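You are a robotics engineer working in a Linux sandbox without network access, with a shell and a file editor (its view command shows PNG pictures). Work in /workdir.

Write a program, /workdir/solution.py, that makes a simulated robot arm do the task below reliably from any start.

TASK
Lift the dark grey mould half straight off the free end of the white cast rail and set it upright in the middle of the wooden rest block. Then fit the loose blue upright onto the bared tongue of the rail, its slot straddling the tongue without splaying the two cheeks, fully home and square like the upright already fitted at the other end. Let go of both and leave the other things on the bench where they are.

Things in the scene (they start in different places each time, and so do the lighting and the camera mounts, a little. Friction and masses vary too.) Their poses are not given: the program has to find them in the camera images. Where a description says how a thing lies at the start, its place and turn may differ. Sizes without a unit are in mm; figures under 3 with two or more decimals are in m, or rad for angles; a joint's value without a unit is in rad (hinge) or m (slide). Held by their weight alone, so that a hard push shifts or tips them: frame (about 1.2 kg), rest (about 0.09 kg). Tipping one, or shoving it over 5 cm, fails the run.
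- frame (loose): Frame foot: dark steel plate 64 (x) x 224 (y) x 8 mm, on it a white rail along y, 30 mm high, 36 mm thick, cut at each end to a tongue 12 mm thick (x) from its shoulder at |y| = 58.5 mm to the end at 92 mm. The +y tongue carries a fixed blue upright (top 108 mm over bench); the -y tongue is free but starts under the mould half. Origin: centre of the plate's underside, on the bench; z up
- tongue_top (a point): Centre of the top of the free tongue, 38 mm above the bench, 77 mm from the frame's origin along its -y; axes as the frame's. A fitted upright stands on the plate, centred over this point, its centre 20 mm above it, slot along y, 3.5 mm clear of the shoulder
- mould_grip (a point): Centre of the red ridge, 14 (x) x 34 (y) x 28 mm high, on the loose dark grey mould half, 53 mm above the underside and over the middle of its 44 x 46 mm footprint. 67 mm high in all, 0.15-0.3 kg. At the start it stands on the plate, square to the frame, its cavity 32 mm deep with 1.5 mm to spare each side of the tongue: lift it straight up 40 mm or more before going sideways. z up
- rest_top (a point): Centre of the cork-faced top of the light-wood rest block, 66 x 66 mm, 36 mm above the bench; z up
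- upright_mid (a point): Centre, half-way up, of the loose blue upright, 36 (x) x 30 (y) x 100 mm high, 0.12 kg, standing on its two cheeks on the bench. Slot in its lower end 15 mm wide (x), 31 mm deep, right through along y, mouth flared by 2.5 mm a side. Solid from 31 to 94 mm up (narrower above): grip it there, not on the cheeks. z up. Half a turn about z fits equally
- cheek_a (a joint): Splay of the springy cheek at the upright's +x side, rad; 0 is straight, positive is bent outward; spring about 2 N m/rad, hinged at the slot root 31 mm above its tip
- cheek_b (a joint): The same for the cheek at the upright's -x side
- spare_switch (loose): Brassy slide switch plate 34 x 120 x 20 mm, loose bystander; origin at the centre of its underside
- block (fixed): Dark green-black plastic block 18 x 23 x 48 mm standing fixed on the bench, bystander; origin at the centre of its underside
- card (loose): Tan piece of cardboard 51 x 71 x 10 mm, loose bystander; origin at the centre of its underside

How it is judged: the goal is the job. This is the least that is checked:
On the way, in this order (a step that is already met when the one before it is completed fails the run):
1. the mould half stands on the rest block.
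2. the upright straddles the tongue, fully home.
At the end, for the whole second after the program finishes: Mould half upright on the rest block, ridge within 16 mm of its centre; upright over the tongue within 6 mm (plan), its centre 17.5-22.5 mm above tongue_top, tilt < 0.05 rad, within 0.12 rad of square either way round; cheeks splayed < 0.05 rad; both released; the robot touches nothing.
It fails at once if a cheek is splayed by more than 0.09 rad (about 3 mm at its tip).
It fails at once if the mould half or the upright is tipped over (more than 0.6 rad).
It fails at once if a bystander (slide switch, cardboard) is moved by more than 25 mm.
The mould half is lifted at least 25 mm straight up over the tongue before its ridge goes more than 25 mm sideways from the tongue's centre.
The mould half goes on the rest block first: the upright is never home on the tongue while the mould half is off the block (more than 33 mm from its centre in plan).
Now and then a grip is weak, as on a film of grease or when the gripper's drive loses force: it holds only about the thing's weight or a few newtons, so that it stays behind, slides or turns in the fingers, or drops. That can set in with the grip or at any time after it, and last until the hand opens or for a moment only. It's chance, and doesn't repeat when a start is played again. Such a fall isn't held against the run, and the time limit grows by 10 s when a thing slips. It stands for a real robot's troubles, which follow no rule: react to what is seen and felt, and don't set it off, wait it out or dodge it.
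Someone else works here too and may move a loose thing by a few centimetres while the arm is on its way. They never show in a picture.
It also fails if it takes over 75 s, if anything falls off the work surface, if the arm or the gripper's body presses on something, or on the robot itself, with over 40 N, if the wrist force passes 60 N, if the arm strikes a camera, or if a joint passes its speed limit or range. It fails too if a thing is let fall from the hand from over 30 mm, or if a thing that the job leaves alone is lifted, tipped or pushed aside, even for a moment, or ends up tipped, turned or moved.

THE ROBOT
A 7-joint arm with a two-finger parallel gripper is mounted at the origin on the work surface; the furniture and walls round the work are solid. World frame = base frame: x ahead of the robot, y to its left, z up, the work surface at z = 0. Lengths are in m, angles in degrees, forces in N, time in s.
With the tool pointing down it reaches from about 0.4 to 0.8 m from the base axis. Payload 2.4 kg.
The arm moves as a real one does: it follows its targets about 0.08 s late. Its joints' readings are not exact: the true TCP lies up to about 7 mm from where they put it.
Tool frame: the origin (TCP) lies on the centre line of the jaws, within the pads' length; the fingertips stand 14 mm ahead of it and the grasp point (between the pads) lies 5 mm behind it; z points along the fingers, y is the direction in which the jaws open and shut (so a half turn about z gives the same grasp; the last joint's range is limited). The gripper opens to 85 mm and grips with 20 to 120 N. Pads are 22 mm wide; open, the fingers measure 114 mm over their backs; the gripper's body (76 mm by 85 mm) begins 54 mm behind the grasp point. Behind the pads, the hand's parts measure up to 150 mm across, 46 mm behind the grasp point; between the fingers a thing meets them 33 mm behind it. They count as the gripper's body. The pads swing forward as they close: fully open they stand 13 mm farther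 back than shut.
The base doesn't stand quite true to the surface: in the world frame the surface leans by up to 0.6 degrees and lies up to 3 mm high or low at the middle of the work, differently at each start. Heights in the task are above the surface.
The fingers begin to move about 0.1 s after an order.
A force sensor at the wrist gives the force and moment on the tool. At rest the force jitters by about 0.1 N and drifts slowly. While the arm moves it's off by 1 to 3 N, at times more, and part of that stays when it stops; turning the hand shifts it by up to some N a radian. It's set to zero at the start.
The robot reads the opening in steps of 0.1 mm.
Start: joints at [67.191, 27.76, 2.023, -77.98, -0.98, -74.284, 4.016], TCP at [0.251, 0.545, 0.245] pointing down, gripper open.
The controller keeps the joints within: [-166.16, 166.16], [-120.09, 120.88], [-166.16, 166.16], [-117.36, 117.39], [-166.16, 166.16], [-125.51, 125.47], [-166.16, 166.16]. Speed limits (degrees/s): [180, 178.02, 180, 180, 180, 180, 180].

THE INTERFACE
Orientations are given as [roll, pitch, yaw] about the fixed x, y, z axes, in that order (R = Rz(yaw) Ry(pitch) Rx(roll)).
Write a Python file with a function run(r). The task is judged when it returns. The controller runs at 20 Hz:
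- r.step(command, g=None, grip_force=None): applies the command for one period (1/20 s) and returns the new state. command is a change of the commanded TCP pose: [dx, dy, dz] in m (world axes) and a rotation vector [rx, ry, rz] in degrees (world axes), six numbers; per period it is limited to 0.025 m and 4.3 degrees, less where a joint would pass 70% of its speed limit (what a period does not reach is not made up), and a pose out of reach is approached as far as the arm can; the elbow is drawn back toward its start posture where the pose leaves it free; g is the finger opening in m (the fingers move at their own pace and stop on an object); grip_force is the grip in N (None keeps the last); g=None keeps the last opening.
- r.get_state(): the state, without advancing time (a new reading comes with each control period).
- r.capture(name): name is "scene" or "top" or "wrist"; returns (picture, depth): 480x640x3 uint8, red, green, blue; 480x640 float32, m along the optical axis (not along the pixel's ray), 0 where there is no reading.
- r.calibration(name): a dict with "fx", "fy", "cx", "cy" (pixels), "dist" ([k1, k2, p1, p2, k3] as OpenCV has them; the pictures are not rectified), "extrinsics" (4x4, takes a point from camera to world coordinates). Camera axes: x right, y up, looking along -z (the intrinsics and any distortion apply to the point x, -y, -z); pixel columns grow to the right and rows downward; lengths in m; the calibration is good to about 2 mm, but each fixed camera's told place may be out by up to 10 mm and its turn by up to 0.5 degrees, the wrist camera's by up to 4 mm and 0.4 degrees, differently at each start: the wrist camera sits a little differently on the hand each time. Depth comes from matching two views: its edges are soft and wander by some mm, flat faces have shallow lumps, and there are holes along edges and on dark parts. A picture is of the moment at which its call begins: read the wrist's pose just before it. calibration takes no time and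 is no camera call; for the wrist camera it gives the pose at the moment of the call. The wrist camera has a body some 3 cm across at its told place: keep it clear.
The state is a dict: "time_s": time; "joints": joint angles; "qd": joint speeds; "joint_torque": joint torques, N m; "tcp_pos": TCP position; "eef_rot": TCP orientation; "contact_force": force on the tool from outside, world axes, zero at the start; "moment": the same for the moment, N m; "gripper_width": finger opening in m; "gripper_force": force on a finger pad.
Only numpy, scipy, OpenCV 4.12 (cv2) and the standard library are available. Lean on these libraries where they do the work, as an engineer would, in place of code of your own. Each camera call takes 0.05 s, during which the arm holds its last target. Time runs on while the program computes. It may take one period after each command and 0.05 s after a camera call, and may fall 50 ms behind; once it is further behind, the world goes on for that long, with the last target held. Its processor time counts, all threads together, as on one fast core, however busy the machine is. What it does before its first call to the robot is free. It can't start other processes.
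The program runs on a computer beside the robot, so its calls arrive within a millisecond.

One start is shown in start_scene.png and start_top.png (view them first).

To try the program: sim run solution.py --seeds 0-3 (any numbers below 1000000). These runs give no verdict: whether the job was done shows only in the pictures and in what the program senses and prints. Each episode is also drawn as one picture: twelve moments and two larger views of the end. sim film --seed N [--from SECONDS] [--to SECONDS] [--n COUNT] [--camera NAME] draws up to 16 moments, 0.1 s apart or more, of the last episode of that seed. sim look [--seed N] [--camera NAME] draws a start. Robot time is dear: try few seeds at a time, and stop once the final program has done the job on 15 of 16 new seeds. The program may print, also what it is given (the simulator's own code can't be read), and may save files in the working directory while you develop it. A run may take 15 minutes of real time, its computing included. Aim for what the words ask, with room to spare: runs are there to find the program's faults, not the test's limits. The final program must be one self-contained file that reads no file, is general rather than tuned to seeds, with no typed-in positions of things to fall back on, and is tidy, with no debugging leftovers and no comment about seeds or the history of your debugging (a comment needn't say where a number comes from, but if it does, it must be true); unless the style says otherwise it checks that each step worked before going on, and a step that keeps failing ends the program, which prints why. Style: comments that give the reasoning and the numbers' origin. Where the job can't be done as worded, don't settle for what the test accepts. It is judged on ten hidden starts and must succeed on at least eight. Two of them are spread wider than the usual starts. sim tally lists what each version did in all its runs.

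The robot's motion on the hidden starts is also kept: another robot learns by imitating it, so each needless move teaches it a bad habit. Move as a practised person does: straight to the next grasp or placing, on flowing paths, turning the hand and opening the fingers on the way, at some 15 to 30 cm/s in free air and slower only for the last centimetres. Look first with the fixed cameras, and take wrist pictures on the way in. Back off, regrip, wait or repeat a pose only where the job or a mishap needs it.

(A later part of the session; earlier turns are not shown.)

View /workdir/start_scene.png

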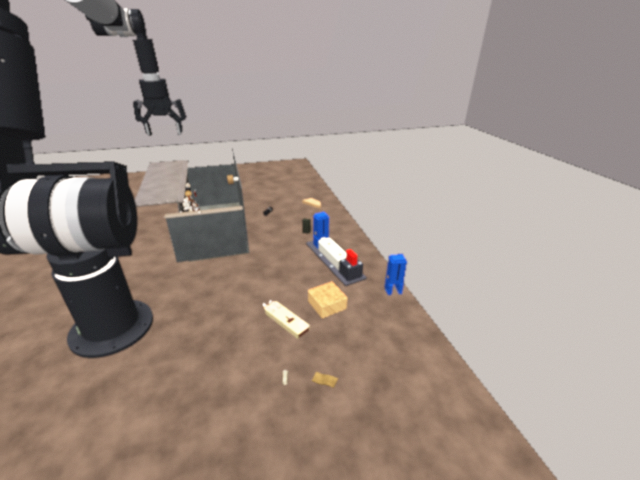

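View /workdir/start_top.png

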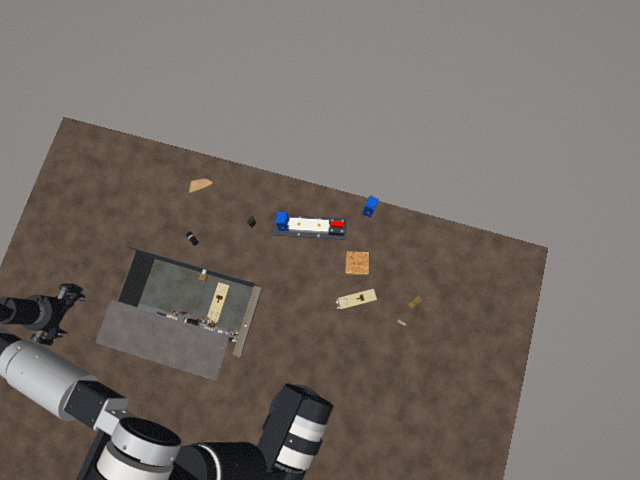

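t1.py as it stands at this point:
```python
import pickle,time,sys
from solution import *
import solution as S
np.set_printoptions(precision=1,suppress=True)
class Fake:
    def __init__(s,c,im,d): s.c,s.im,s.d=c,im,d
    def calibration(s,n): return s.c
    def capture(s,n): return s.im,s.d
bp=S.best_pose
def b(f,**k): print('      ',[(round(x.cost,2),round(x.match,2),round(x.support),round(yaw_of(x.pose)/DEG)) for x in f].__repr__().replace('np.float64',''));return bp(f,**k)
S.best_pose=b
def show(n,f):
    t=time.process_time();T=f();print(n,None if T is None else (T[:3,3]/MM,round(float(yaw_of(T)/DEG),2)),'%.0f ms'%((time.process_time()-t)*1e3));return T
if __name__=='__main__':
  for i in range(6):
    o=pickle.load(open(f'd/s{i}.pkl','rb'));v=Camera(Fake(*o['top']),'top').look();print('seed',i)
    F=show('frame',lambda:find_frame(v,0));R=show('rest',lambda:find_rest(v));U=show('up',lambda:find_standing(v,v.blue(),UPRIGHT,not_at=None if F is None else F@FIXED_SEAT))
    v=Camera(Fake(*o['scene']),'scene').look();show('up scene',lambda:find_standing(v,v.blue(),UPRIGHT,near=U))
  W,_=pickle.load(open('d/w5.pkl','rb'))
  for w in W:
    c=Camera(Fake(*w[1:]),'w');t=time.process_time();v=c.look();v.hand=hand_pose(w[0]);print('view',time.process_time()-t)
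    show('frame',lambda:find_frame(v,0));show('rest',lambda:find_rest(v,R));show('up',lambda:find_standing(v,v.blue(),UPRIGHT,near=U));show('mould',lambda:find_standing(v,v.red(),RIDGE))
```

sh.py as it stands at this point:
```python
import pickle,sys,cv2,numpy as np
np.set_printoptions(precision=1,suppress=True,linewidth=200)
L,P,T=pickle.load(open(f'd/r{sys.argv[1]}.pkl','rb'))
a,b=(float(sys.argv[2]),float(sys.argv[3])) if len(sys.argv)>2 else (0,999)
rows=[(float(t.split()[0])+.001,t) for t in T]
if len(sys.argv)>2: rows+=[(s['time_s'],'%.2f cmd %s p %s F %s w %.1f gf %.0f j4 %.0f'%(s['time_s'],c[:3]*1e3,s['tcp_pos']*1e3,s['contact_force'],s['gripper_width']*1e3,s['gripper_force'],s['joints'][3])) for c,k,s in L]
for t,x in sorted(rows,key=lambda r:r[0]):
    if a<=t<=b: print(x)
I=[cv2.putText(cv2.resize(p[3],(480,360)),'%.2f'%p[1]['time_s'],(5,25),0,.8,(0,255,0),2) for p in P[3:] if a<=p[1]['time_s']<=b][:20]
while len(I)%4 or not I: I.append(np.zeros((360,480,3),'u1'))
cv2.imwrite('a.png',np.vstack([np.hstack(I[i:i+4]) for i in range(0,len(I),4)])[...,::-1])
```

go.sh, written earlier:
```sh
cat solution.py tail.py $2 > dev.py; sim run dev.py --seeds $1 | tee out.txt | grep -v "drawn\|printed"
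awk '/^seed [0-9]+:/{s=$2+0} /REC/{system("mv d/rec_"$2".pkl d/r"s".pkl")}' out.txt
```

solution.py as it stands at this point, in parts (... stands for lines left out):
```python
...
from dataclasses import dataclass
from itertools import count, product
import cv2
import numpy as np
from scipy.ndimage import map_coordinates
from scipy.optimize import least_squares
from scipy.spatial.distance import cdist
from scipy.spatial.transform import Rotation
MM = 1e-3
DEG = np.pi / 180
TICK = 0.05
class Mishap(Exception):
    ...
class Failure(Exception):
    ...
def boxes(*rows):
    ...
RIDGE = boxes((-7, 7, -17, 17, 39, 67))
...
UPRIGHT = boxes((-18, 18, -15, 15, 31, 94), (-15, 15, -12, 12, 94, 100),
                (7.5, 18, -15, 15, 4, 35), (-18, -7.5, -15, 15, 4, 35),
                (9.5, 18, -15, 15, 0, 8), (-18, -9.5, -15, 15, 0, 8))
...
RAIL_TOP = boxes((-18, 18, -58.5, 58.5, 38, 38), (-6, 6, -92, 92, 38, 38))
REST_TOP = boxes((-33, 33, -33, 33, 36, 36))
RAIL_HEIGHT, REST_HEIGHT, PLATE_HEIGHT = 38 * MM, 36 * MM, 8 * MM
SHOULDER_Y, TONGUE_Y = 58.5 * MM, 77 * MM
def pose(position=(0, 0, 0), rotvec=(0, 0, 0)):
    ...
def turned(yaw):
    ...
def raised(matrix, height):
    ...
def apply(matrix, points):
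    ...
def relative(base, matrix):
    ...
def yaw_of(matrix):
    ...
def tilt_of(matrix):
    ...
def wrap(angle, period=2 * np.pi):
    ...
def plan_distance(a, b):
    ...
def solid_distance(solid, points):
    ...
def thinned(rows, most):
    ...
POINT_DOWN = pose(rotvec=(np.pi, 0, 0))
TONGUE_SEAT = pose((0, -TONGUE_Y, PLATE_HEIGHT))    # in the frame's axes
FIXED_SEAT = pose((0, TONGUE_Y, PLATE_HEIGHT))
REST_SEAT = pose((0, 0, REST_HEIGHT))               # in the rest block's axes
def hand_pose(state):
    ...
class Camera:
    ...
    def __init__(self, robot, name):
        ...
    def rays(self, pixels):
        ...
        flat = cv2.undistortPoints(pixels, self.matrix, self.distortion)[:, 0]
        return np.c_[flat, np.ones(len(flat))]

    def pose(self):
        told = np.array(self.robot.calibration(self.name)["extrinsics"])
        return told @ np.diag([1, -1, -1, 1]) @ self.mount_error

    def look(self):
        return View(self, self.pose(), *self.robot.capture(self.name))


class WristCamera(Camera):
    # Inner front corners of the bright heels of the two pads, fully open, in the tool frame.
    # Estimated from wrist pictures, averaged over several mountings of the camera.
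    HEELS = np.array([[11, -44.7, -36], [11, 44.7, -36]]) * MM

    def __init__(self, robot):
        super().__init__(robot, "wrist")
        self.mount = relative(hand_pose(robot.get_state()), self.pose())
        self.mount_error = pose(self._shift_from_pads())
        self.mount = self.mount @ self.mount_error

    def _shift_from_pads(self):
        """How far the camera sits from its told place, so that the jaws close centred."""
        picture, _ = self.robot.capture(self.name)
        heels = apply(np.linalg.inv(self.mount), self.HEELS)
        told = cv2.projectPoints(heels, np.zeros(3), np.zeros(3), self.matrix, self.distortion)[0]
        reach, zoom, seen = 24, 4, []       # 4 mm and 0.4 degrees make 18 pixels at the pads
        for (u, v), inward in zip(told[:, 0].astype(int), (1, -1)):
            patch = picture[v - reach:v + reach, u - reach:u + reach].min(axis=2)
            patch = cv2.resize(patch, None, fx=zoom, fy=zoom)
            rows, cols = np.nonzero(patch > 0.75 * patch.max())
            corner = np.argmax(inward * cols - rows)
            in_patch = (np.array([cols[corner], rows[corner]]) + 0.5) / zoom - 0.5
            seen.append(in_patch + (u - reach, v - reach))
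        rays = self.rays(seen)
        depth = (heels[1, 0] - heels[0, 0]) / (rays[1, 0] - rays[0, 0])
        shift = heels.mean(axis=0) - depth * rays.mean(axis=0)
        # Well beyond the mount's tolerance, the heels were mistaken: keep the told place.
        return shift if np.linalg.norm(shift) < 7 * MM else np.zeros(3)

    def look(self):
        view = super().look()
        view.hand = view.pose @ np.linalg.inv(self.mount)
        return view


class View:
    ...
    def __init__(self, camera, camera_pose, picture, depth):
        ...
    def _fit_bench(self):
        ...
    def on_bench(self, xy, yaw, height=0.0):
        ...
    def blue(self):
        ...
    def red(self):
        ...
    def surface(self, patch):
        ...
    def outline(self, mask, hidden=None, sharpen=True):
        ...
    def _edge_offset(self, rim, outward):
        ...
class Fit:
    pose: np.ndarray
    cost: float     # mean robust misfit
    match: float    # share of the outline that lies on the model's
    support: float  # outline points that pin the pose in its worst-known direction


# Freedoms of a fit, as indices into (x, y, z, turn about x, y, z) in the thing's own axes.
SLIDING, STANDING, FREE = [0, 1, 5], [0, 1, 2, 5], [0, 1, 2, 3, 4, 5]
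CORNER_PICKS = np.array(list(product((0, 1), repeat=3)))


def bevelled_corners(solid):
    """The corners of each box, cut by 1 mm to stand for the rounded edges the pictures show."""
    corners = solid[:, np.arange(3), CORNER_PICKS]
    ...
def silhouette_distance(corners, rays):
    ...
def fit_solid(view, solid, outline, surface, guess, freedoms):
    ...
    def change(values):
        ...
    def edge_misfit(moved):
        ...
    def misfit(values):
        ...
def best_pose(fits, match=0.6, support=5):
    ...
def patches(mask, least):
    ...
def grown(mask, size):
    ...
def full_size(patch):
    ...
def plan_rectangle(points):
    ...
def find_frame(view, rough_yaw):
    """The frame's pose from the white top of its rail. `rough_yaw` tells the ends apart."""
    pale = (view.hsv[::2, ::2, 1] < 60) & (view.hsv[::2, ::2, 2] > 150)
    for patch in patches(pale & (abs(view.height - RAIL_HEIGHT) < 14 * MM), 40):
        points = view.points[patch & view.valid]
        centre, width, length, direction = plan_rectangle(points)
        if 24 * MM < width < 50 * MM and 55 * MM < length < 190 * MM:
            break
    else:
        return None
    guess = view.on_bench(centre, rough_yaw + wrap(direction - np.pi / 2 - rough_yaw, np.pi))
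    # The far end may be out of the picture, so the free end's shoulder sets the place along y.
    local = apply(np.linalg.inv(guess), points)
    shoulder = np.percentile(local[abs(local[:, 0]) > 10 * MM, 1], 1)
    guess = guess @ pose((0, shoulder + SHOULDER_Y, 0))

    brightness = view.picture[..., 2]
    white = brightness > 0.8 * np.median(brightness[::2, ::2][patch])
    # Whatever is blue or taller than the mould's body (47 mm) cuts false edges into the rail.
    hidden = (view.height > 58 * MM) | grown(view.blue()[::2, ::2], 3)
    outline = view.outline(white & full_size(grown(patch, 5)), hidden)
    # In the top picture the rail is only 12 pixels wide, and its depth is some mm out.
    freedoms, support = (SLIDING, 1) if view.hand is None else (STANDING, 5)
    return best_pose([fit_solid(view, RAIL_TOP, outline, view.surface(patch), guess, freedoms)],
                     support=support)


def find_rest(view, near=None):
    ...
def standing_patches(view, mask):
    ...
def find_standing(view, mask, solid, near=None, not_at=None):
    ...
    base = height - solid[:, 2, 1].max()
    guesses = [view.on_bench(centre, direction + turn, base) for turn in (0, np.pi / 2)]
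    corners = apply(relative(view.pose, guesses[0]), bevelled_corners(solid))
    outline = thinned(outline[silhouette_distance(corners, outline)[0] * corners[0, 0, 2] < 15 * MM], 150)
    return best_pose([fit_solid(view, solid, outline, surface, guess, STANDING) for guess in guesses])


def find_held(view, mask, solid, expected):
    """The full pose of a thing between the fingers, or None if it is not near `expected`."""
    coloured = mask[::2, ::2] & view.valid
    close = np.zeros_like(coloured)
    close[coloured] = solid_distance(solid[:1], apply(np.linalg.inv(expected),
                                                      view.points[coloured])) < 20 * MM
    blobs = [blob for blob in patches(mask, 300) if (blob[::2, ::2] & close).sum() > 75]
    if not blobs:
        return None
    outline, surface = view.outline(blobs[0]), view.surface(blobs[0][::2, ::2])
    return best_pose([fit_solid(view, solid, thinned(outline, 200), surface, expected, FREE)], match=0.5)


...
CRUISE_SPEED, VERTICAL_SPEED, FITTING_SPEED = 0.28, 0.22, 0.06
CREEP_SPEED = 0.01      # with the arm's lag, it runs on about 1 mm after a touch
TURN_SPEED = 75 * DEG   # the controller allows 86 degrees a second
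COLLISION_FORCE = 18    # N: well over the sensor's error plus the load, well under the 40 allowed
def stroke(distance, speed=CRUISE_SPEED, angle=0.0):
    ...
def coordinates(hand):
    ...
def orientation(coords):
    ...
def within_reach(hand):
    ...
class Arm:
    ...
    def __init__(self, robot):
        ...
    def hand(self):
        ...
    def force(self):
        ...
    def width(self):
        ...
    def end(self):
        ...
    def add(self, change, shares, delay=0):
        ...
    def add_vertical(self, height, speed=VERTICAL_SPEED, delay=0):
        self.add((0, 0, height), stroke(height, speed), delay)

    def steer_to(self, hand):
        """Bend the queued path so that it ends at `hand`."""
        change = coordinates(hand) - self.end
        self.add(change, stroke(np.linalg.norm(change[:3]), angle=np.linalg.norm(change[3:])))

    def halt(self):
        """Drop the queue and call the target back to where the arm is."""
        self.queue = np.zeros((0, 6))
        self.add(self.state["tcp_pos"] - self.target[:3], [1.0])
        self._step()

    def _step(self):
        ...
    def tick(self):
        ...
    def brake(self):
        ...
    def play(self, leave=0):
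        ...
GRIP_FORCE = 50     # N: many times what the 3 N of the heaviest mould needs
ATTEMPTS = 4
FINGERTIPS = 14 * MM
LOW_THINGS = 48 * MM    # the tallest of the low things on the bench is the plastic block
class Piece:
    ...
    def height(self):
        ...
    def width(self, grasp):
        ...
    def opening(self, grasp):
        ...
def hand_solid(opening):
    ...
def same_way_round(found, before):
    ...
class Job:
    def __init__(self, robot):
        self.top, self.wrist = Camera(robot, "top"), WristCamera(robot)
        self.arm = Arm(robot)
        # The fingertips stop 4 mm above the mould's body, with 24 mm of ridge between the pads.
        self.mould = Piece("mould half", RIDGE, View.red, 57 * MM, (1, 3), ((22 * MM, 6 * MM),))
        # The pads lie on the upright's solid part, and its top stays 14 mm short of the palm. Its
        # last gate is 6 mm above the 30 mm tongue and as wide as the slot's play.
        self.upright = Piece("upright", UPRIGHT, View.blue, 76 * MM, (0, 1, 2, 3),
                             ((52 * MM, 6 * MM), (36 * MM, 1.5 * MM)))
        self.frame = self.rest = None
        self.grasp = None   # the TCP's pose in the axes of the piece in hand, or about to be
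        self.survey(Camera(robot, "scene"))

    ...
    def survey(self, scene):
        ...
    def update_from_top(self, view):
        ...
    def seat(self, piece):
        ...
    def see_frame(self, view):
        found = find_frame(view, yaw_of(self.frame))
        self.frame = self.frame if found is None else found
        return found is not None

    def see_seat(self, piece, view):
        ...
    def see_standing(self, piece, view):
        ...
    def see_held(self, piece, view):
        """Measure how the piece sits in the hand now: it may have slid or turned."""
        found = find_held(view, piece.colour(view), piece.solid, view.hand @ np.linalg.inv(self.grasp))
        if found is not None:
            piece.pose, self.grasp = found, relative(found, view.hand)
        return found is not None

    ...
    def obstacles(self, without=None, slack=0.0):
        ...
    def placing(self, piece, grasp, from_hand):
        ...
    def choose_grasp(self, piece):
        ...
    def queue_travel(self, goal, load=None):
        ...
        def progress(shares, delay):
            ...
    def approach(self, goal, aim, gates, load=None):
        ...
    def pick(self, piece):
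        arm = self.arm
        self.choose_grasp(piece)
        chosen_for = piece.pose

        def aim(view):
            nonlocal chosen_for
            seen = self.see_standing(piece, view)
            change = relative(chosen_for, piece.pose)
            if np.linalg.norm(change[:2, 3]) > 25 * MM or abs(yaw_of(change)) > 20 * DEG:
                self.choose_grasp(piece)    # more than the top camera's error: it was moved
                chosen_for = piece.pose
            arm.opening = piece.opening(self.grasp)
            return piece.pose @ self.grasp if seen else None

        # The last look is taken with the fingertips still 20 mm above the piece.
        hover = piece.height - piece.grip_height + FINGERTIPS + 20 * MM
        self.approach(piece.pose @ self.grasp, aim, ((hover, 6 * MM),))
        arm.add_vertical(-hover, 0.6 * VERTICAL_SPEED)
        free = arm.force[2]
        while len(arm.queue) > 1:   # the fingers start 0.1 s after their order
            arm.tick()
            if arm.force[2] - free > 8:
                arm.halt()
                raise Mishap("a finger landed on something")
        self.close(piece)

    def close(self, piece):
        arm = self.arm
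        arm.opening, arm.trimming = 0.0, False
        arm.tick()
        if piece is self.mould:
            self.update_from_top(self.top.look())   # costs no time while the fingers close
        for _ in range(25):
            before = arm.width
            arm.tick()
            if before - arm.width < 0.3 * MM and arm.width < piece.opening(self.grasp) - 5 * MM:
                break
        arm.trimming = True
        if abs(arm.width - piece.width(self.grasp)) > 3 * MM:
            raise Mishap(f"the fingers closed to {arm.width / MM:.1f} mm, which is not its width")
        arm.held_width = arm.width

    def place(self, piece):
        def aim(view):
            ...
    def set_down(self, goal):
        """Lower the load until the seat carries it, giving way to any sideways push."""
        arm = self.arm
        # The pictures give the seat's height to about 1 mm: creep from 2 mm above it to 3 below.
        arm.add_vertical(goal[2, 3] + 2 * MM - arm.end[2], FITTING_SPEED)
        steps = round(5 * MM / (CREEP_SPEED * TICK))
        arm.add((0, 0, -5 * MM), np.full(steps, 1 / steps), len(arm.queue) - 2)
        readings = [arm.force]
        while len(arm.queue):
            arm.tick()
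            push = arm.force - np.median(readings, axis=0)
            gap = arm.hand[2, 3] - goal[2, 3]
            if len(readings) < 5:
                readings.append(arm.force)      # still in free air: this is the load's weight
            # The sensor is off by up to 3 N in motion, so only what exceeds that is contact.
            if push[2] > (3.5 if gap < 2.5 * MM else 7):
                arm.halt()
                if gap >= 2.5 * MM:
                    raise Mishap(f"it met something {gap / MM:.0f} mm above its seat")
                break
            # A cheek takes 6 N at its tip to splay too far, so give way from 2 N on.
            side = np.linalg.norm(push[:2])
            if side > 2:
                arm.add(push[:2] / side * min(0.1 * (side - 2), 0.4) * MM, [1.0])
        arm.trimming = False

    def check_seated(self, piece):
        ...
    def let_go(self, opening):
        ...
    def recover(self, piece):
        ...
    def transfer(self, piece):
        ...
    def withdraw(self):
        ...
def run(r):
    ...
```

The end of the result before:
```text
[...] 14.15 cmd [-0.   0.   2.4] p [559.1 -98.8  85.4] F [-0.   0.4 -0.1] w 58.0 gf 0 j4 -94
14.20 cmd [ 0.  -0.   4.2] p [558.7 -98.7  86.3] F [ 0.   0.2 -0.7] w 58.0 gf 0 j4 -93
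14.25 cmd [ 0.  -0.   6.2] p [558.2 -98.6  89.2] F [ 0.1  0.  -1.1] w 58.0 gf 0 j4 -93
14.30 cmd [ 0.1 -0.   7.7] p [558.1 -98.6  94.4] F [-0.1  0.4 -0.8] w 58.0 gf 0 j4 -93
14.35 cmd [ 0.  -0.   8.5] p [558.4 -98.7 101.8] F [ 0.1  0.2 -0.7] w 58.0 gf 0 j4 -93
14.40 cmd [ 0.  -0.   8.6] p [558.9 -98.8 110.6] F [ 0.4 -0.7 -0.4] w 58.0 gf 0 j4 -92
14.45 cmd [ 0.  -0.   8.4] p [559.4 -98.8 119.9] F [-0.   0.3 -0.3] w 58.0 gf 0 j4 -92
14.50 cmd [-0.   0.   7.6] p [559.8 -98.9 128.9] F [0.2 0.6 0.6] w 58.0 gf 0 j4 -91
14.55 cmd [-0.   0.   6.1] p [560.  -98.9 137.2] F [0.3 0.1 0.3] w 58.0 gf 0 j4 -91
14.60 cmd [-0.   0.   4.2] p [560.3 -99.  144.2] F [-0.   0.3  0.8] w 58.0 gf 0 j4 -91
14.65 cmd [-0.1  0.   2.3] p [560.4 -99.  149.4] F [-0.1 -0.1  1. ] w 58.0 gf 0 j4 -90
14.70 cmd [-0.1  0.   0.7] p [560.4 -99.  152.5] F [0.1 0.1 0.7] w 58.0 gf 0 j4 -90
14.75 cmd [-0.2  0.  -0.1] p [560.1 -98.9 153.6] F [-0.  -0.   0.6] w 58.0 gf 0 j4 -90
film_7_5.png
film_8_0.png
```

```bash
cd /workdir; cat > ed.py <<'E'
s=open('solution.py').read()
def rep(a,b):
    global s
    assert s.count(a)==1,(s.count(a),a); s=s.replace(a,b)
def save(): open('solution.py','w').write(s)
E
python3 - <<'E'
from ed import *
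rep('SLIDING, STANDING, FREE = [0, 1, 5], [0, 1, 2, 5], [0, 1, 2, 3, 4, 5]','SLIDING, STANDING, HELD = [0, 1, 5], [0, 1, 2, 5], [0, 1, 2, 3, 4]')
rep('def find_held(view, mask, solid, expected):','def find_held(view, mask, solid, expected, opening):')
rep('''    return best_pose([fit_solid(view, solid, thinned(outline, 200), surface, expected, FREE)], match=0.5)''',
'''    # Where the pads cover the thing, the outline is theirs.
    gap = opening / MM / 2
    pads = boxes((-11, 11, gap, gap + 8, -24, 14), (-11, 11, -gap - 8, -gap, -24, 14))
    corners = apply(relative(view.pose, view.hand), bevelled_corners(pads))
    outline = outline[silhouette_distance(corners, outline)[0] * view.camera.focal > 4]
    return best_pose([fit_solid(view, solid, outline, surface, expected, HELD)], match=0.5)''')
rep('''        found = find_held(view, piece.colour(view), piece.solid, view.hand @ np.linalg.inv(self.grasp))''',
'''        expected = view.hand @ np.linalg.inv(self.grasp)
        found = find_held(view, piece.colour(view), piece.solid, expected, self.arm.width)''')
rep('''    # Whatever is blue or taller than the mould's body (47 mm) cuts false edges into the rail.
    hidden = (view.height > 58 * MM) | grown(view.blue()[::2, ::2], 3)''','''    # An upright above the rail, or anything taller than the mould's body (47 mm), may cover part
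    # of the rail and so give it false edges.
    hidden = view.height > np.where(grown(view.blue()[::2, ::2], 3), RAIL_HEIGHT + 4 * MM, 58 * MM)''')
rep("self.mount_error = pose(self._shift_from_pads())","self.mount_error = self._error_from_pads()")
rep("def _shift_from_pads","def _error_from_pads")
rep('''        rays = self.rays(seen)
''','''        rays = self.rays(seen)
        error = turned(-np.arctan2(rays[1, 1] - rays[0, 1], rays[1, 0] - rays[0, 0]))
        rays = apply(error, rays)
''')
rep("        shift = heels.mean","        error[:3, 3] = heels.mean")
rep("return shift if np.linalg.norm(shift) < 7 * MM else np.zeros(3)","return error if np.linalg.norm(error[:3, 3]) < 7 * MM and abs(yaw_of(error)) < DEG else np.eye(4)")
rep('''        self.frame = self.frame if found is None else found
        return found is not None
''','''        if found is None:
            return False
        if not self.top_aligned:
            # The first wrist sighting shows how far off the top camera is, which makes later
            # approaches straighter. Beyond its stated error (22 mm here), the frame was moved.
            self.top_aligned = True
            if plan_distance(found, self.frame) < 22 * MM:
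                self.top.shift(found[:3, 3] - self.frame[:3, 3])
                shift = pose(found[:3, 3] - self.frame[:3, 3])
                self.rest, self.upright.pose = shift @ self.rest, shift @ self.upright.pose
        self.frame = found
        return True
''')
rep('''    def look(self):
        return View(''','''    def shift(self, offset):
        """Correct the camera's place by an offset in world axes."""
        self.mount_error = self.mount_error @ pose(offset @ self.pose()[:3, :3])

    def look(self):
        return View(''')
rep("        self.frame = self.rest = None\n","        self.frame = self.rest = None\n        self.top_aligned = False\n")
rep("((22 * MM, 6 * MM),))","((22 * MM, 10 * MM),))")
rep('''        self.close(piece)
''','''        self.close(piece)
        if plan_distance(piece.pose, self.frame @ TONGUE_SEAT) < 10 * MM:
            self.draw_off()

    def draw_off(self):
        """Slide the load up the tongue gently: a brisk start swerves 2 mm and drags the frame."""
        arm = self.arm
        arm.add_vertical(RAIL_HEIGHT - PLATE_HEIGHT, FITTING_SPEED)
        while len(arm.queue) > 5:   # the faster rise of the journey takes over from here
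            arm.tick()
            arm.give_way(arm.force - self.unloaded)
''')
rep('''        arm.opening, arm.trimming = 0.0, False
        arm.tick()
''','''        arm.opening, arm.trimming = 0.0, False
        arm.tick()
        self.unloaded = arm.force
''')
rep('''            # A cheek takes 6 N at its tip to splay too far, so give way from 2 N on.
            side = np.linalg.norm(push[:2])
            if side > 2:
                arm.add(push[:2] / side * min(0.1 * (side - 2), 0.4) * MM, [1.0])
''','''            arm.give_way(push)
''')
rep('''    def halt(self):''','''    def give_way(self, push):
        """Yield to a sideways push. A cheek splays too far under 6 N at its tip, so start well below."""
        side = np.linalg.norm(push[:2])
        if side > 1.5:
            self.add(push[:2] / side * min(0.15 * (side - 1.5), 0.4) * MM, [1.0])

    def halt(self):''')
save()
E
cat > t2.py <<'E'
from t1 import *
L,P,T=pickle.load(open('d/r0.pkl','rb'))
def bv(c):
    def f(solid):
        corners = solid[:, np.arange(3), CORNER_PICKS]
        inward = np.sign(solid.mean(axis=2)[:, None] - corners) * MM*c
        return np.concatenate([corners + inward * (1 - axis) for axis in np.eye(3)], axis=1)
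    return f
W,_=pickle.load(open('d/w5.pkl','rb'))
for p in [P[4][1:],W[2],W[3]]:
    v=Camera(Fake(*p[1:]),'w').look();v.hand=hand_pose(p[0])
    for c in (.5,1,1.5,2):
        S.bevelled_corners=bv(c);print('bevel',c);show('frame',lambda:find_frame(v,0));show('mould',lambda:find_standing(v,v.red(),RIDGE))
E
python3 t2.py | paste - - - - - | cut -c1-300; bash go.sh 1-5
```

```text
bevel 0.5	       [((0.25), (0.93), 21, -22)]	frame (array([591.6, -28.7,   2.4]), -22.1) 15 ms	       [((1.33), (0.23), 5, 61), ((0.19), (0.98), 22, 160)]	mould (array([ 560.1, -106.9,    9.8]), 159.75) 19 ms
bevel 1	       [((0.25), (0.93), 21, -22)]	frame (array([591.6, -28.7,   2.4]), -22.09) 14 ms	       [((1.35), (0.22), 5, 57), ((0.13), (1.0), 25, 159)]	mould (array([ 560.2, -106.7,    9.8]), 159.16) 18 ms
bevel 1.5	       [((0.25), (0.93), 21, -22)]	frame (array([591.6, -28.8,   2.4]), -22.1) 13 ms	       [((1.36), (0.2), 5, 55), ((0.08), (1.0), 25, 159)]	mould (array([ 560.3, -106.7,    9.8]), 158.6) 19 ms
bevel 2	       [((0.25), (0.93), 21, -22)]	frame (array([591.6, -28.8,   2.4]), -22.1) 14 ms	       [((0.43), (0.57), 22, -14), ((0.05), (1.0), 26, 158)]	mould (array([ 560.3, -106.7,   10. ]), 158.22) 25 ms
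bevel 0.5	       [((0.37), (0.81), 19, -15)]	frame (array([522.6,  21.5,  -2.7]), -15.38) 12 ms	       [((1.28), (0.24), 4, 69), ((0.15), (1.0), 23, 166)]	mould (array([500.6, -59.5,   3.7]), 166.21) 14 ms
bevel 1	       [((0.37), (0.81), 19, -15)]	frame (array([522.6,  21.4,  -2.7]), -15.39) 11 ms	       [((1.29), (0.24), 5, 69), ((0.11), (1.0), 24, 166)]	mould (array([500.7, -59.5,   3.7]), 165.72) 17 ms
bevel 1.5	       [((0.37), (0.81), 19, -15)]	frame (array([522.6,  21.4,  -2.7]), -15.39) 11 ms	       [((1.0), (0.2), 8, 15), ((0.07), (1.0), 24, 165)]	mould (array([500.7, -59.5,   3.7]), 165.22) 22 ms
bevel 2	       [((0.37), (0.81), 19, -15)]	frame (array([522.6,  21.4,  -2.7]), -15.38) 12 ms	       [((0.41), (0.6), 21, -14), ((0.06), (1.0), 24, 165)]	mould (array([500.7, -59.5,   3.8]), 164.95) 21 ms
bevel 0.5	       [((0.14), (0.96), 24, -15)]	frame (array([522.8,  21.4,  -3.5]), -15.37) 16 ms	       [((1.51), (0.18), 5, 66), ((0.24), (0.93), 25, 166)]	mould (array([500.7, -59.3,   3.4]), 166.47) 17 ms
bevel 1	       [((0.14), (0.96), 25, -15)]	frame (array([522.8,  21.4,  -3.5]), -15.37) 14 ms	       [((1.53), (0.18), 5, 66), ((0.17), (0.99), 30, 166)]	mould (array([500.7, -59.6,   3.4]), 165.87) 16 ms
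bevel 1.5	       [((0.14), (0.96), 24, -15)]	frame (array([522.8,  21.3,  -3.5]), -15.37) 14 ms	       [((1.54), (0.16), 4, 63), ((0.1), (1.0), 30, 165)]	mould (array([500.7, -59.7,   3.5]), 165.22) 18 ms
bevel 2	       [((0.14), (0.96), 24, -15)]	frame (array([522.8,  21.3,  -3.5]), -15.37) 17 ms	       [((1.3), (0.19), 7, 20), ((0.07), (1.0), 31, 165)]	mould (array([500.8, -59.6,   3.8]), 164.84) 22 ms
seed 1: ran (20.5 s, 0.05 s of it while the program computed)
  peaks (forces smoothed over 0.04 s; joint_speed as a share of its limit): {'wrist_N': 16.01, 'joint_speed': 0.25}
    mould half (0.8 0.3 1.9) yaw -89.0 tilt 0.6 | grasp (0.5 -0.2 55.9) yaw 90.0 tilt 4.3
    upright, at 12.2 s: the hand ran into something
    upright (0.0 -0.2 1.7) yaw -0.0 tilt 0.7 | grasp (0.2 0.4 80.3) yaw 90.0 tilt 0.5
    upright, at 14.4 s: it is 0.2 mm beside and 1.7 mm above its seat, tilted 0.01 rad
    upright (-0.0 -0.4 1.6) yaw -0.1 tilt 0.7 | grasp (0.2 0.3 80.3) yaw 90.0 tilt 0.6
    upright, at 16.8 s: it is 0.4 mm beside and 1.6 mm above its seat, tilted 0.01 rad
    upright (-0.0 -0.2 1.6) yaw -0.1 tilt 0.7 | grasp (0.2 0.3 80.3) yaw 90.0 tilt 0.5
    upright, at 19.1 s: it is 0.2 mm beside and 1.6 mm above its seat, tilted 0.01 rad
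    Stopped: the upright was not seated in 4 attempts.
    REC 86609399 t=19.15
seed 2: ran (19.7 s, 0.05 s of it while the program computed)
  peaks (forces smoothed over 0.04 s; joint_speed as a share of its limit): {'wrist_N': 13.42, 'joint_speed': 0.43}; upsets: ['rest was moved 19 mm at 3.0 s']
    mould half (3.4 0.3 1.7) yaw -96.1 tilt 0.3 | grasp (0.5 -0.3 56.7) yaw 90.0 tilt 7.2
    upright (-0.7 -0.2 2.1) yaw -180.0 tilt 0.7 | grasp (-0.1 0.1 75.2) yaw -90.0 tilt 1.2
    upright, at 11.4 s: it is 0.7 mm beside and 2.1 mm above its seat, tilted 0.01 rad
    upright (-0.4 -0.3 1.9) yaw 180.0 tilt 0.7 | grasp (-0.1 0.2 75.2) yaw -90.0 tilt 1.2
    upright, at 13.7 s: it is 0.5 mm beside and 1.9 mm above its seat, tilted 0.01 rad
    upright (-0.1 -0.1 2.1) yaw 180.0 tilt 0.8 | grasp (-0.2 0.3 75.0) yaw -90.0 tilt 1.3
    upright, at 16.1 s: it is 0.1 mm beside and 2.1 mm above its seat, tilted 0.01 rad
    upright (-0.4 -0.5 2.0) yaw 180.0 tilt 0.7 | grasp (-0.1 0.1 75.3) yaw -90.0 tilt 1.3
    upright, at 18.3 s: it is 0.6 mm beside and 2.0 mm above its seat, tilted 0.01 rad
    Stopped: the upright was not seated in 4 attempts.
    REC 82874471 t=18.35
seed 3: ran (13.9 s, 0.05 s of it while the program computed)
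  peaks (forces smoothed over 0.04 s; joint_speed as a share of its limit): {'wrist_N': 12.26, 'joint_speed': 0.38}; upsets: ['rest was moved 25 mm at 2.7 s']
    mould half (1.7 -0.7 2.3) yaw -98.0 tilt 0.2 | grasp (0.5 0.2 56.5) yaw 90.0 tilt 5.2
    upright (-0.5 -0.2 1.4) yaw -179.9 tilt 0.5 | grasp (-0.4 1.1 74.9) yaw -90.0 tilt 0.9
    Done: the mould half is on the rest block and the upright is home.
    REC 87708119 t=12.55
seed 4: ran (16.37 s, 0.07 s of it while the program computed)
  peaks (forces smoothed over 0.04 s; joint_speed as a share of its limit): {'wrist_N': 16.87, 'joint_speed': 0.34}
    mould half, at 6.0 s: the hand ran into something
    mould half (-0.5 0.4 1.8) yaw -18.8 tilt 0.2 | grasp (0.7 -0.1 57.1) yaw 90.0 tilt 6.9
    upright (-0.8 -0.8 1.2) yaw -179.9 tilt 0.6 | grasp (-0.6 0.8 75.1) yaw -90.0 tilt 1.1
    Done: the mould half is on the rest block and the upright is home.
    REC 91729153 t=15.00
seed 5: ran (15.05 s)
  peaks (forces smoothed over 0.04 s; joint_speed as a share of its limit): {'wrist_N': 10.0, 'joint_speed': 0.46}
    mould half (0.6 -1.0 2.5) yaw 175.9 tilt 0.1 | grasp (0.6 0.3 57.0) yaw 90.0 tilt 5.7
    upright (-0.3 -0.8 0.9) yaw -180.0 tilt 0.7 | grasp (-0.4 1.1 75.2) yaw -90.0 tilt 9.4
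    Done: the mould half is on the rest block and the upright is home.
    REC 92151695 t=13.75
5 run
```

```bash
cd /workdir; python3 sh.py 1 9 12.4 | cut -c1-130 | awk 'NR%2==0 || !/cmd/'; python3 sh.py 4 5.5 6.2| grep cmd
cat > t3.py <<'E'
from t1 import *
import solution as S
def load(seed):
    L,P,T=pickle.load(open(f'd/r{seed}.pkl','rb'))
    f=Fake(*P[0][2:]);f.get_state=lambda:P[0][1];cam=WristCamera(f);out=[]
    for p in P[3:]:
        if p[0]=='wrist':
            f.c,f.im,f.d=p[2:];v=cam.look();v.state=p[1];out.append(v)
    return out
if __name__=='__main__':
  I=[]
  for seed in (2,4):
    V=load(seed)
    m=[v for v in V if v.state['gripper_width']<.015];u=[v for v in V if abs(v.state['gripper_width']-.0352)<.0005]
    for v,solid,col,h in((m[0],RIDGE,View.red,.057),(u[2],UPRIGHT,View.blue,.076),(u[-1],UPRIGHT,View.blue,.076)):
        G=pose((0,0,h))@turned(np.pi/2)@POINT_DOWN
        fs=S.fit_solid;keep=[]
        S.fit_solid=lambda *a:(keep.append(a),fs(*a))[1]
        T=find_held(v,col(v),solid,v.hand@np.linalg.inv(G),v.state['gripper_width']);S.fit_solid=fs
        im=cv2.resize(v.picture[230:440,290:470],None,fx=4,fy=4,interpolation=cv2.INTER_CUBIC)
        px=lambda q:((cv2.projectPoints(q,np.zeros(3),np.zeros(3),v.camera.matrix,v.camera.distortion)[0][:,0]-(290,230)+.5)*4).astype(np.int32)
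        for c in apply(relative(v.pose,T),bevelled_corners(solid)): cv2.polylines(im,[cv2.convexHull(px(c))],True,(0,255,0))
        for q in px(np.c_[keep[0][2],np.ones(len(keep[0][2]))]): cv2.circle(im,q,2,(255,255,0),-1)
        for q,d in zip(px(apply(np.linalg.inv(v.pose),keep[0][3])),solid_distance(solid,apply(np.linalg.inv(T),keep[0][3]))): cv2.putText(im,'%.0f'%(d*1e4),q,0,.35,(255,255,255))
        I.append(im)
  cv2.imwrite('b.png',np.vstack([np.hstack(I[:3]),np.hstack(I[3:])])[...,::-1])
E
python3 t3.py
```

View /workdir/b.png

```text
9.05 cmd [ 0.1 -0.   9.3] p [ 494.9 -295.1   93.2] F [ 1.   0.7 -2.3] w 35.4 gf 53 j4 -91
9.15 cmd [0.1 0.1 9.3] p [ 496.  -295.7  112.8] F [ 0.5  0.8 -0.8] w 35.4 gf 53 j4 -90
9.25 cmd [0.8 2.9 6.6] p [ 496.6 -295.6  131.7] F [ 0.7  0.3 -0.3] w 35.4 gf 53 j4 -89
9.35 cmd [2.2 7.8 2.5] p [ 498.3 -290.7  145. ] F [-0.3 -1.1 -0.1] w 35.4 gf 53 j4 -89
9.45 cmd [ 3.4 12.   0.1] p [ 503.9 -275.4  150.7] F [ 0.2  0.  -0.6] w 35.4 gf 53 j4 -89
9.55 cmd [ 3.7 13.1 -0. ] p [ 510.  -250.8  150.7] F [ 0.6  1.1 -0.8] w 35.4 gf 53 j4 -90
9.65 cmd [ 3.7 13.  -0. ] p [ 517.3 -223.9  150.1] F [ 0.6  0.1 -1.3] w 35.4 gf 53 j4 -90
9.75 cmd [ 3.7 13.  -0. ] p [ 525.1 -197.2  150. ] F [ 0.4  0.7 -0.5] w 35.4 gf 53 j4 -91
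9.85 cmd [ 3.7 13.  -0. ] p [ 532.7 -171.   150. ] F [ 0.5  0.3 -0.6] w 35.4 gf 53 j4 -91
9.95 cmd [ 3.7 13.  -0. ] p [ 540.2 -144.9  150. ] F [ 0.6  0.5 -1.6] w 35.4 gf 53 j4 -91
10.05 cmd [ 3.7 13.  -0. ] p [ 547.2 -118.8  150. ] F [ 1.5  0.9 -0.4] w 35.4 gf 53 j4 -91
10.15 cmd [ 3.7 13.  -0. ] p [554.7 -92.7 150.3] F [ 0.4  0.2 -0.1] w 35.4 gf 53 j4 -91
10.25 cmd [ 3.7 13.  -0. ] p [562.3 -66.7 150.4] F [ 0.8  0.5 -0.4] w 35.4 gf 53 j4 -90
10.35 cmd [ 3.7 13.  -0. ] p [569.8 -40.6 150.4] F [ 0.9  0.  -0.8] w 35.4 gf 53 j4 -89
10.45 cmd [ 3.7 13.  -0. ] p [577.3 -14.6 150.3] F [ 0.3  0.4 -0.1] w 35.4 gf 53 j4 -88
10.55 cmd [ 3.7 13.  -0. ] p [584.8  11.4 150.3] F [ 0.3 -0.5 -1.7] w 35.4 gf 53 j4 -87
10.65      fit ['0.15/0.93/69'] (587.9 24.2 74.9) yaw 4.9 tilt 0.5
10.65 see_held True grasp (0.1 0.4 75.5) yaw 90.0 tilt 0.2
10.65      fit ['0.14/0.97/29'] (605.2 172.7 -3.1) yaw 1.7 tilt 0.8
10.65 see_frame True 
10.65 see_seat True 
10.75 cmd [ 3.4 12.1  0. ] p [596.1  52.1 150. ] F [-0.3 -0.7 -1.8] w 35.4 gf 53 j4 -84
10.85 cmd [ 2.2  7.8 -1.3] p [602.6  73.  150.3] F [-0.2  1.8 -0.1] w 35.4 gf 53 j4 -83
10.95      fit ['0.16/0.93/68'] (604.9 83.0 73.9) yaw 2.3 tilt 0.7
10.95 see_held True grasp (0.1 0.6 75.6) yaw 90.0 tilt 0.2
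10.95      fit ['0.21/0.95/28'] (605.0 172.5 -3.4) yaw 1.7 tilt 0.9
10.95 see_frame True 
10.95 see_seat True 
11.05 cmd [ 0.2  1.  -4.9] p [608.1  94.6 142.7] F [-0.5  0.3 -0.1] w 35.4 gf 53 j4 -81
11.15 cmd [-0.1 -0.  -3.9] p [609.6  96.2 134. ] F [ 1.   0.6 -1.3] w 35.4 gf 53 j4 -82
11.25 cmd [-0.  -0.  -2.5] p [608.2  95.9 124.5] F [ 0.6  0.6 -1.3] w 35.8 gf 16 j4 -82
11.35      fit ['0.13/0.95/70'] (606.3 95.7 43.6) yaw 1.7 tilt 1.1
11.35 see_held True grasp (0.1 0.5 77.8) yaw 90.0 tilt 0.2
11.35      fit ['0.23/0.95/21'] (605.1 172.3 -3.7) yaw 1.7 tilt 0.9
11.35 see_frame True 
11.35 see_seat True 
11.35 approach  
11.40 cmd [ 0.1  0.  -1.8] p [608.1  95.4 118. ] F [ 0.4  0.4 -1.4] w 35.2 gf 57 j4 -83
11.50 cmd [ 0.1 -0.  -1.3] p [608.9  95.2 116.5] F [ 0.5  0.3 -1.1] w 35.2 gf 57 j4 -83
11.60 cmd [-0.1  0.1 -2.8] p [609.2  95.3 113.6] F [ 0.   0.5 -0.8] w 35.2 gf 57 j4 -83
11.70 cmd [-0.   0.  -2.8] p [608.8  95.7 107.9] F [ 0.1  0.4 -1.5] w 35.2 gf 57 j4 -83
11.80 cmd [ 0.   0.  -2.7] p [608.4  95.7 101.7] F [ 0.4  0.6 -1.2] w 35.2 gf 57 j4 -83
11.90 cmd [ 0.   0.  -2.7] p [608.5  95.7  96.1] F [ 0.3  0.7 -0.6] w 35.2 gf 57 j4 -84
12.00 cmd [ 0.   0.  -2.7] p [608.6  95.7  90.8] F [ 0.8  0.  -1.4] w 35.2 gf 57 j4 -84
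12.10 cmd [ 0.   0.  -1.4] p [608.5  95.6  85.8] F [ 0.8  0.8 -1.8] w 35.2 gf 57 j4 -84
12.20 cmd [ 0.2 -0.2  1.8] p [609.1  95.5  84.8] F [-1.2  1.5 17.1] w 35.2 gf 59 j4 -84
12.20 set_down EXC gap 2.9
12.25 cmd [-0.1  0.  -0.1] p [609.1  95.6  84.9] F [-1.   1.3 11.3] w 35.2 gf 59 j4 -84
12.35 cmd [-0.  0.  3.] p [608.9  95.5  85.2] F [1.  0.8 3.6] w 35.2 gf 58 j4 -84
5.50 cmd [ 0.1 -0.1  0. ] p [ 495.  -120.2  117. ] F [ 0.5 -0.3 -1.9] w 13.0 gf 50 j4 -98
5.55 cmd [ 0.1 -0.4 -0.9] p [ 494.6 -120.4  117. ] F [-0.3 -0.1 -2.1] w 13.0 gf 50 j4 -98
5.60 cmd [ 0.2 -0.3 -2.1] p [ 494.6 -120.4  116.8] F [ 0.3  0.1 -1.5] w 13.0 gf 50 j4 -98
5.65 cmd [ 0.   0.  -2.7] p [ 494.7 -120.4  115.8] F [-0.4  0.2 -1.6] w 13.0 gf 50 j4 -98
5.70 cmd [-0.   0.  -2.8] p [ 495.6 -120.5  113.8] F [ 0.6 -0.4 -1. ] w 13.0 gf 50 j4 -98
5.75 cmd [-0.1 -0.  -2.8] p [ 496.  -120.5  111. ] F [ 0.7 -0.1 -1.4] w 13.0 gf 50 j4 -99
5.80 cmd [-0.1 -0.  -2.8] p [ 495.6 -120.3  107.8] F [ 0.4 -0.1 -1.4] w 13.0 gf 50 j4 -99
5.85 cmd [-0.1 -0.  -2.7] p [ 495.1 -120.1  104.5] F [-0.3 -0.2 -2.1] w 13.0 gf 50 j4 -99
5.90 cmd [-0.  -0.  -2.1] p [ 494.6 -120.1  101.4] F [-0.2 -0.3 -2. ] w 13.0 gf 50 j4 -99
5.95 cmd [ 0.  -0.1 -1.4] p [ 494.4 -120.    98.9] F [-0.2 -0.3 -2.4] w 13.0 gf 50 j4 -99
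6.00 cmd [ 0.1 -0.1 -0.5] p [ 494.4 -119.9   97.6] F [-1.8  2.5 18.2] w 13.0 gf 53 j4 -99
6.05 cmd [-0.3  0.6  1.1] p [ 494.5 -119.9   97.5] F [-2.7  1.6 18.6] w 13.0 gf 53 j4 -99
6.10 cmd [ 0.  -0.1  0.1] p [ 494.5 -119.9   97.6] F [-2.4  0.1  9.4] w 13.0 gf 52 j4 -99
6.15 cmd [ 0.  -0.1  1.5] p [ 494.4 -119.9   97.8] F [-1.3 -0.1  6. ] w 13.0 gf 51 j4 -99
6.20 cmd [-0.  -0.   3.5] p [ 494.5 -120.    98.2] F [ 0.5 -0.2 -2.1] w 13.0 gf 50 j4 -99
       [((0.12), (1.0), 25, -18)]
       [((0.2), (0.92), 67, -20)]
       [((0.33), (0.76), 48, -21)]
       [((0.15), (0.94), 24, -19)]
       [((0.34), (0.81), 43, -21)]
       [((0.47), (0.65), 35, -21)]
```

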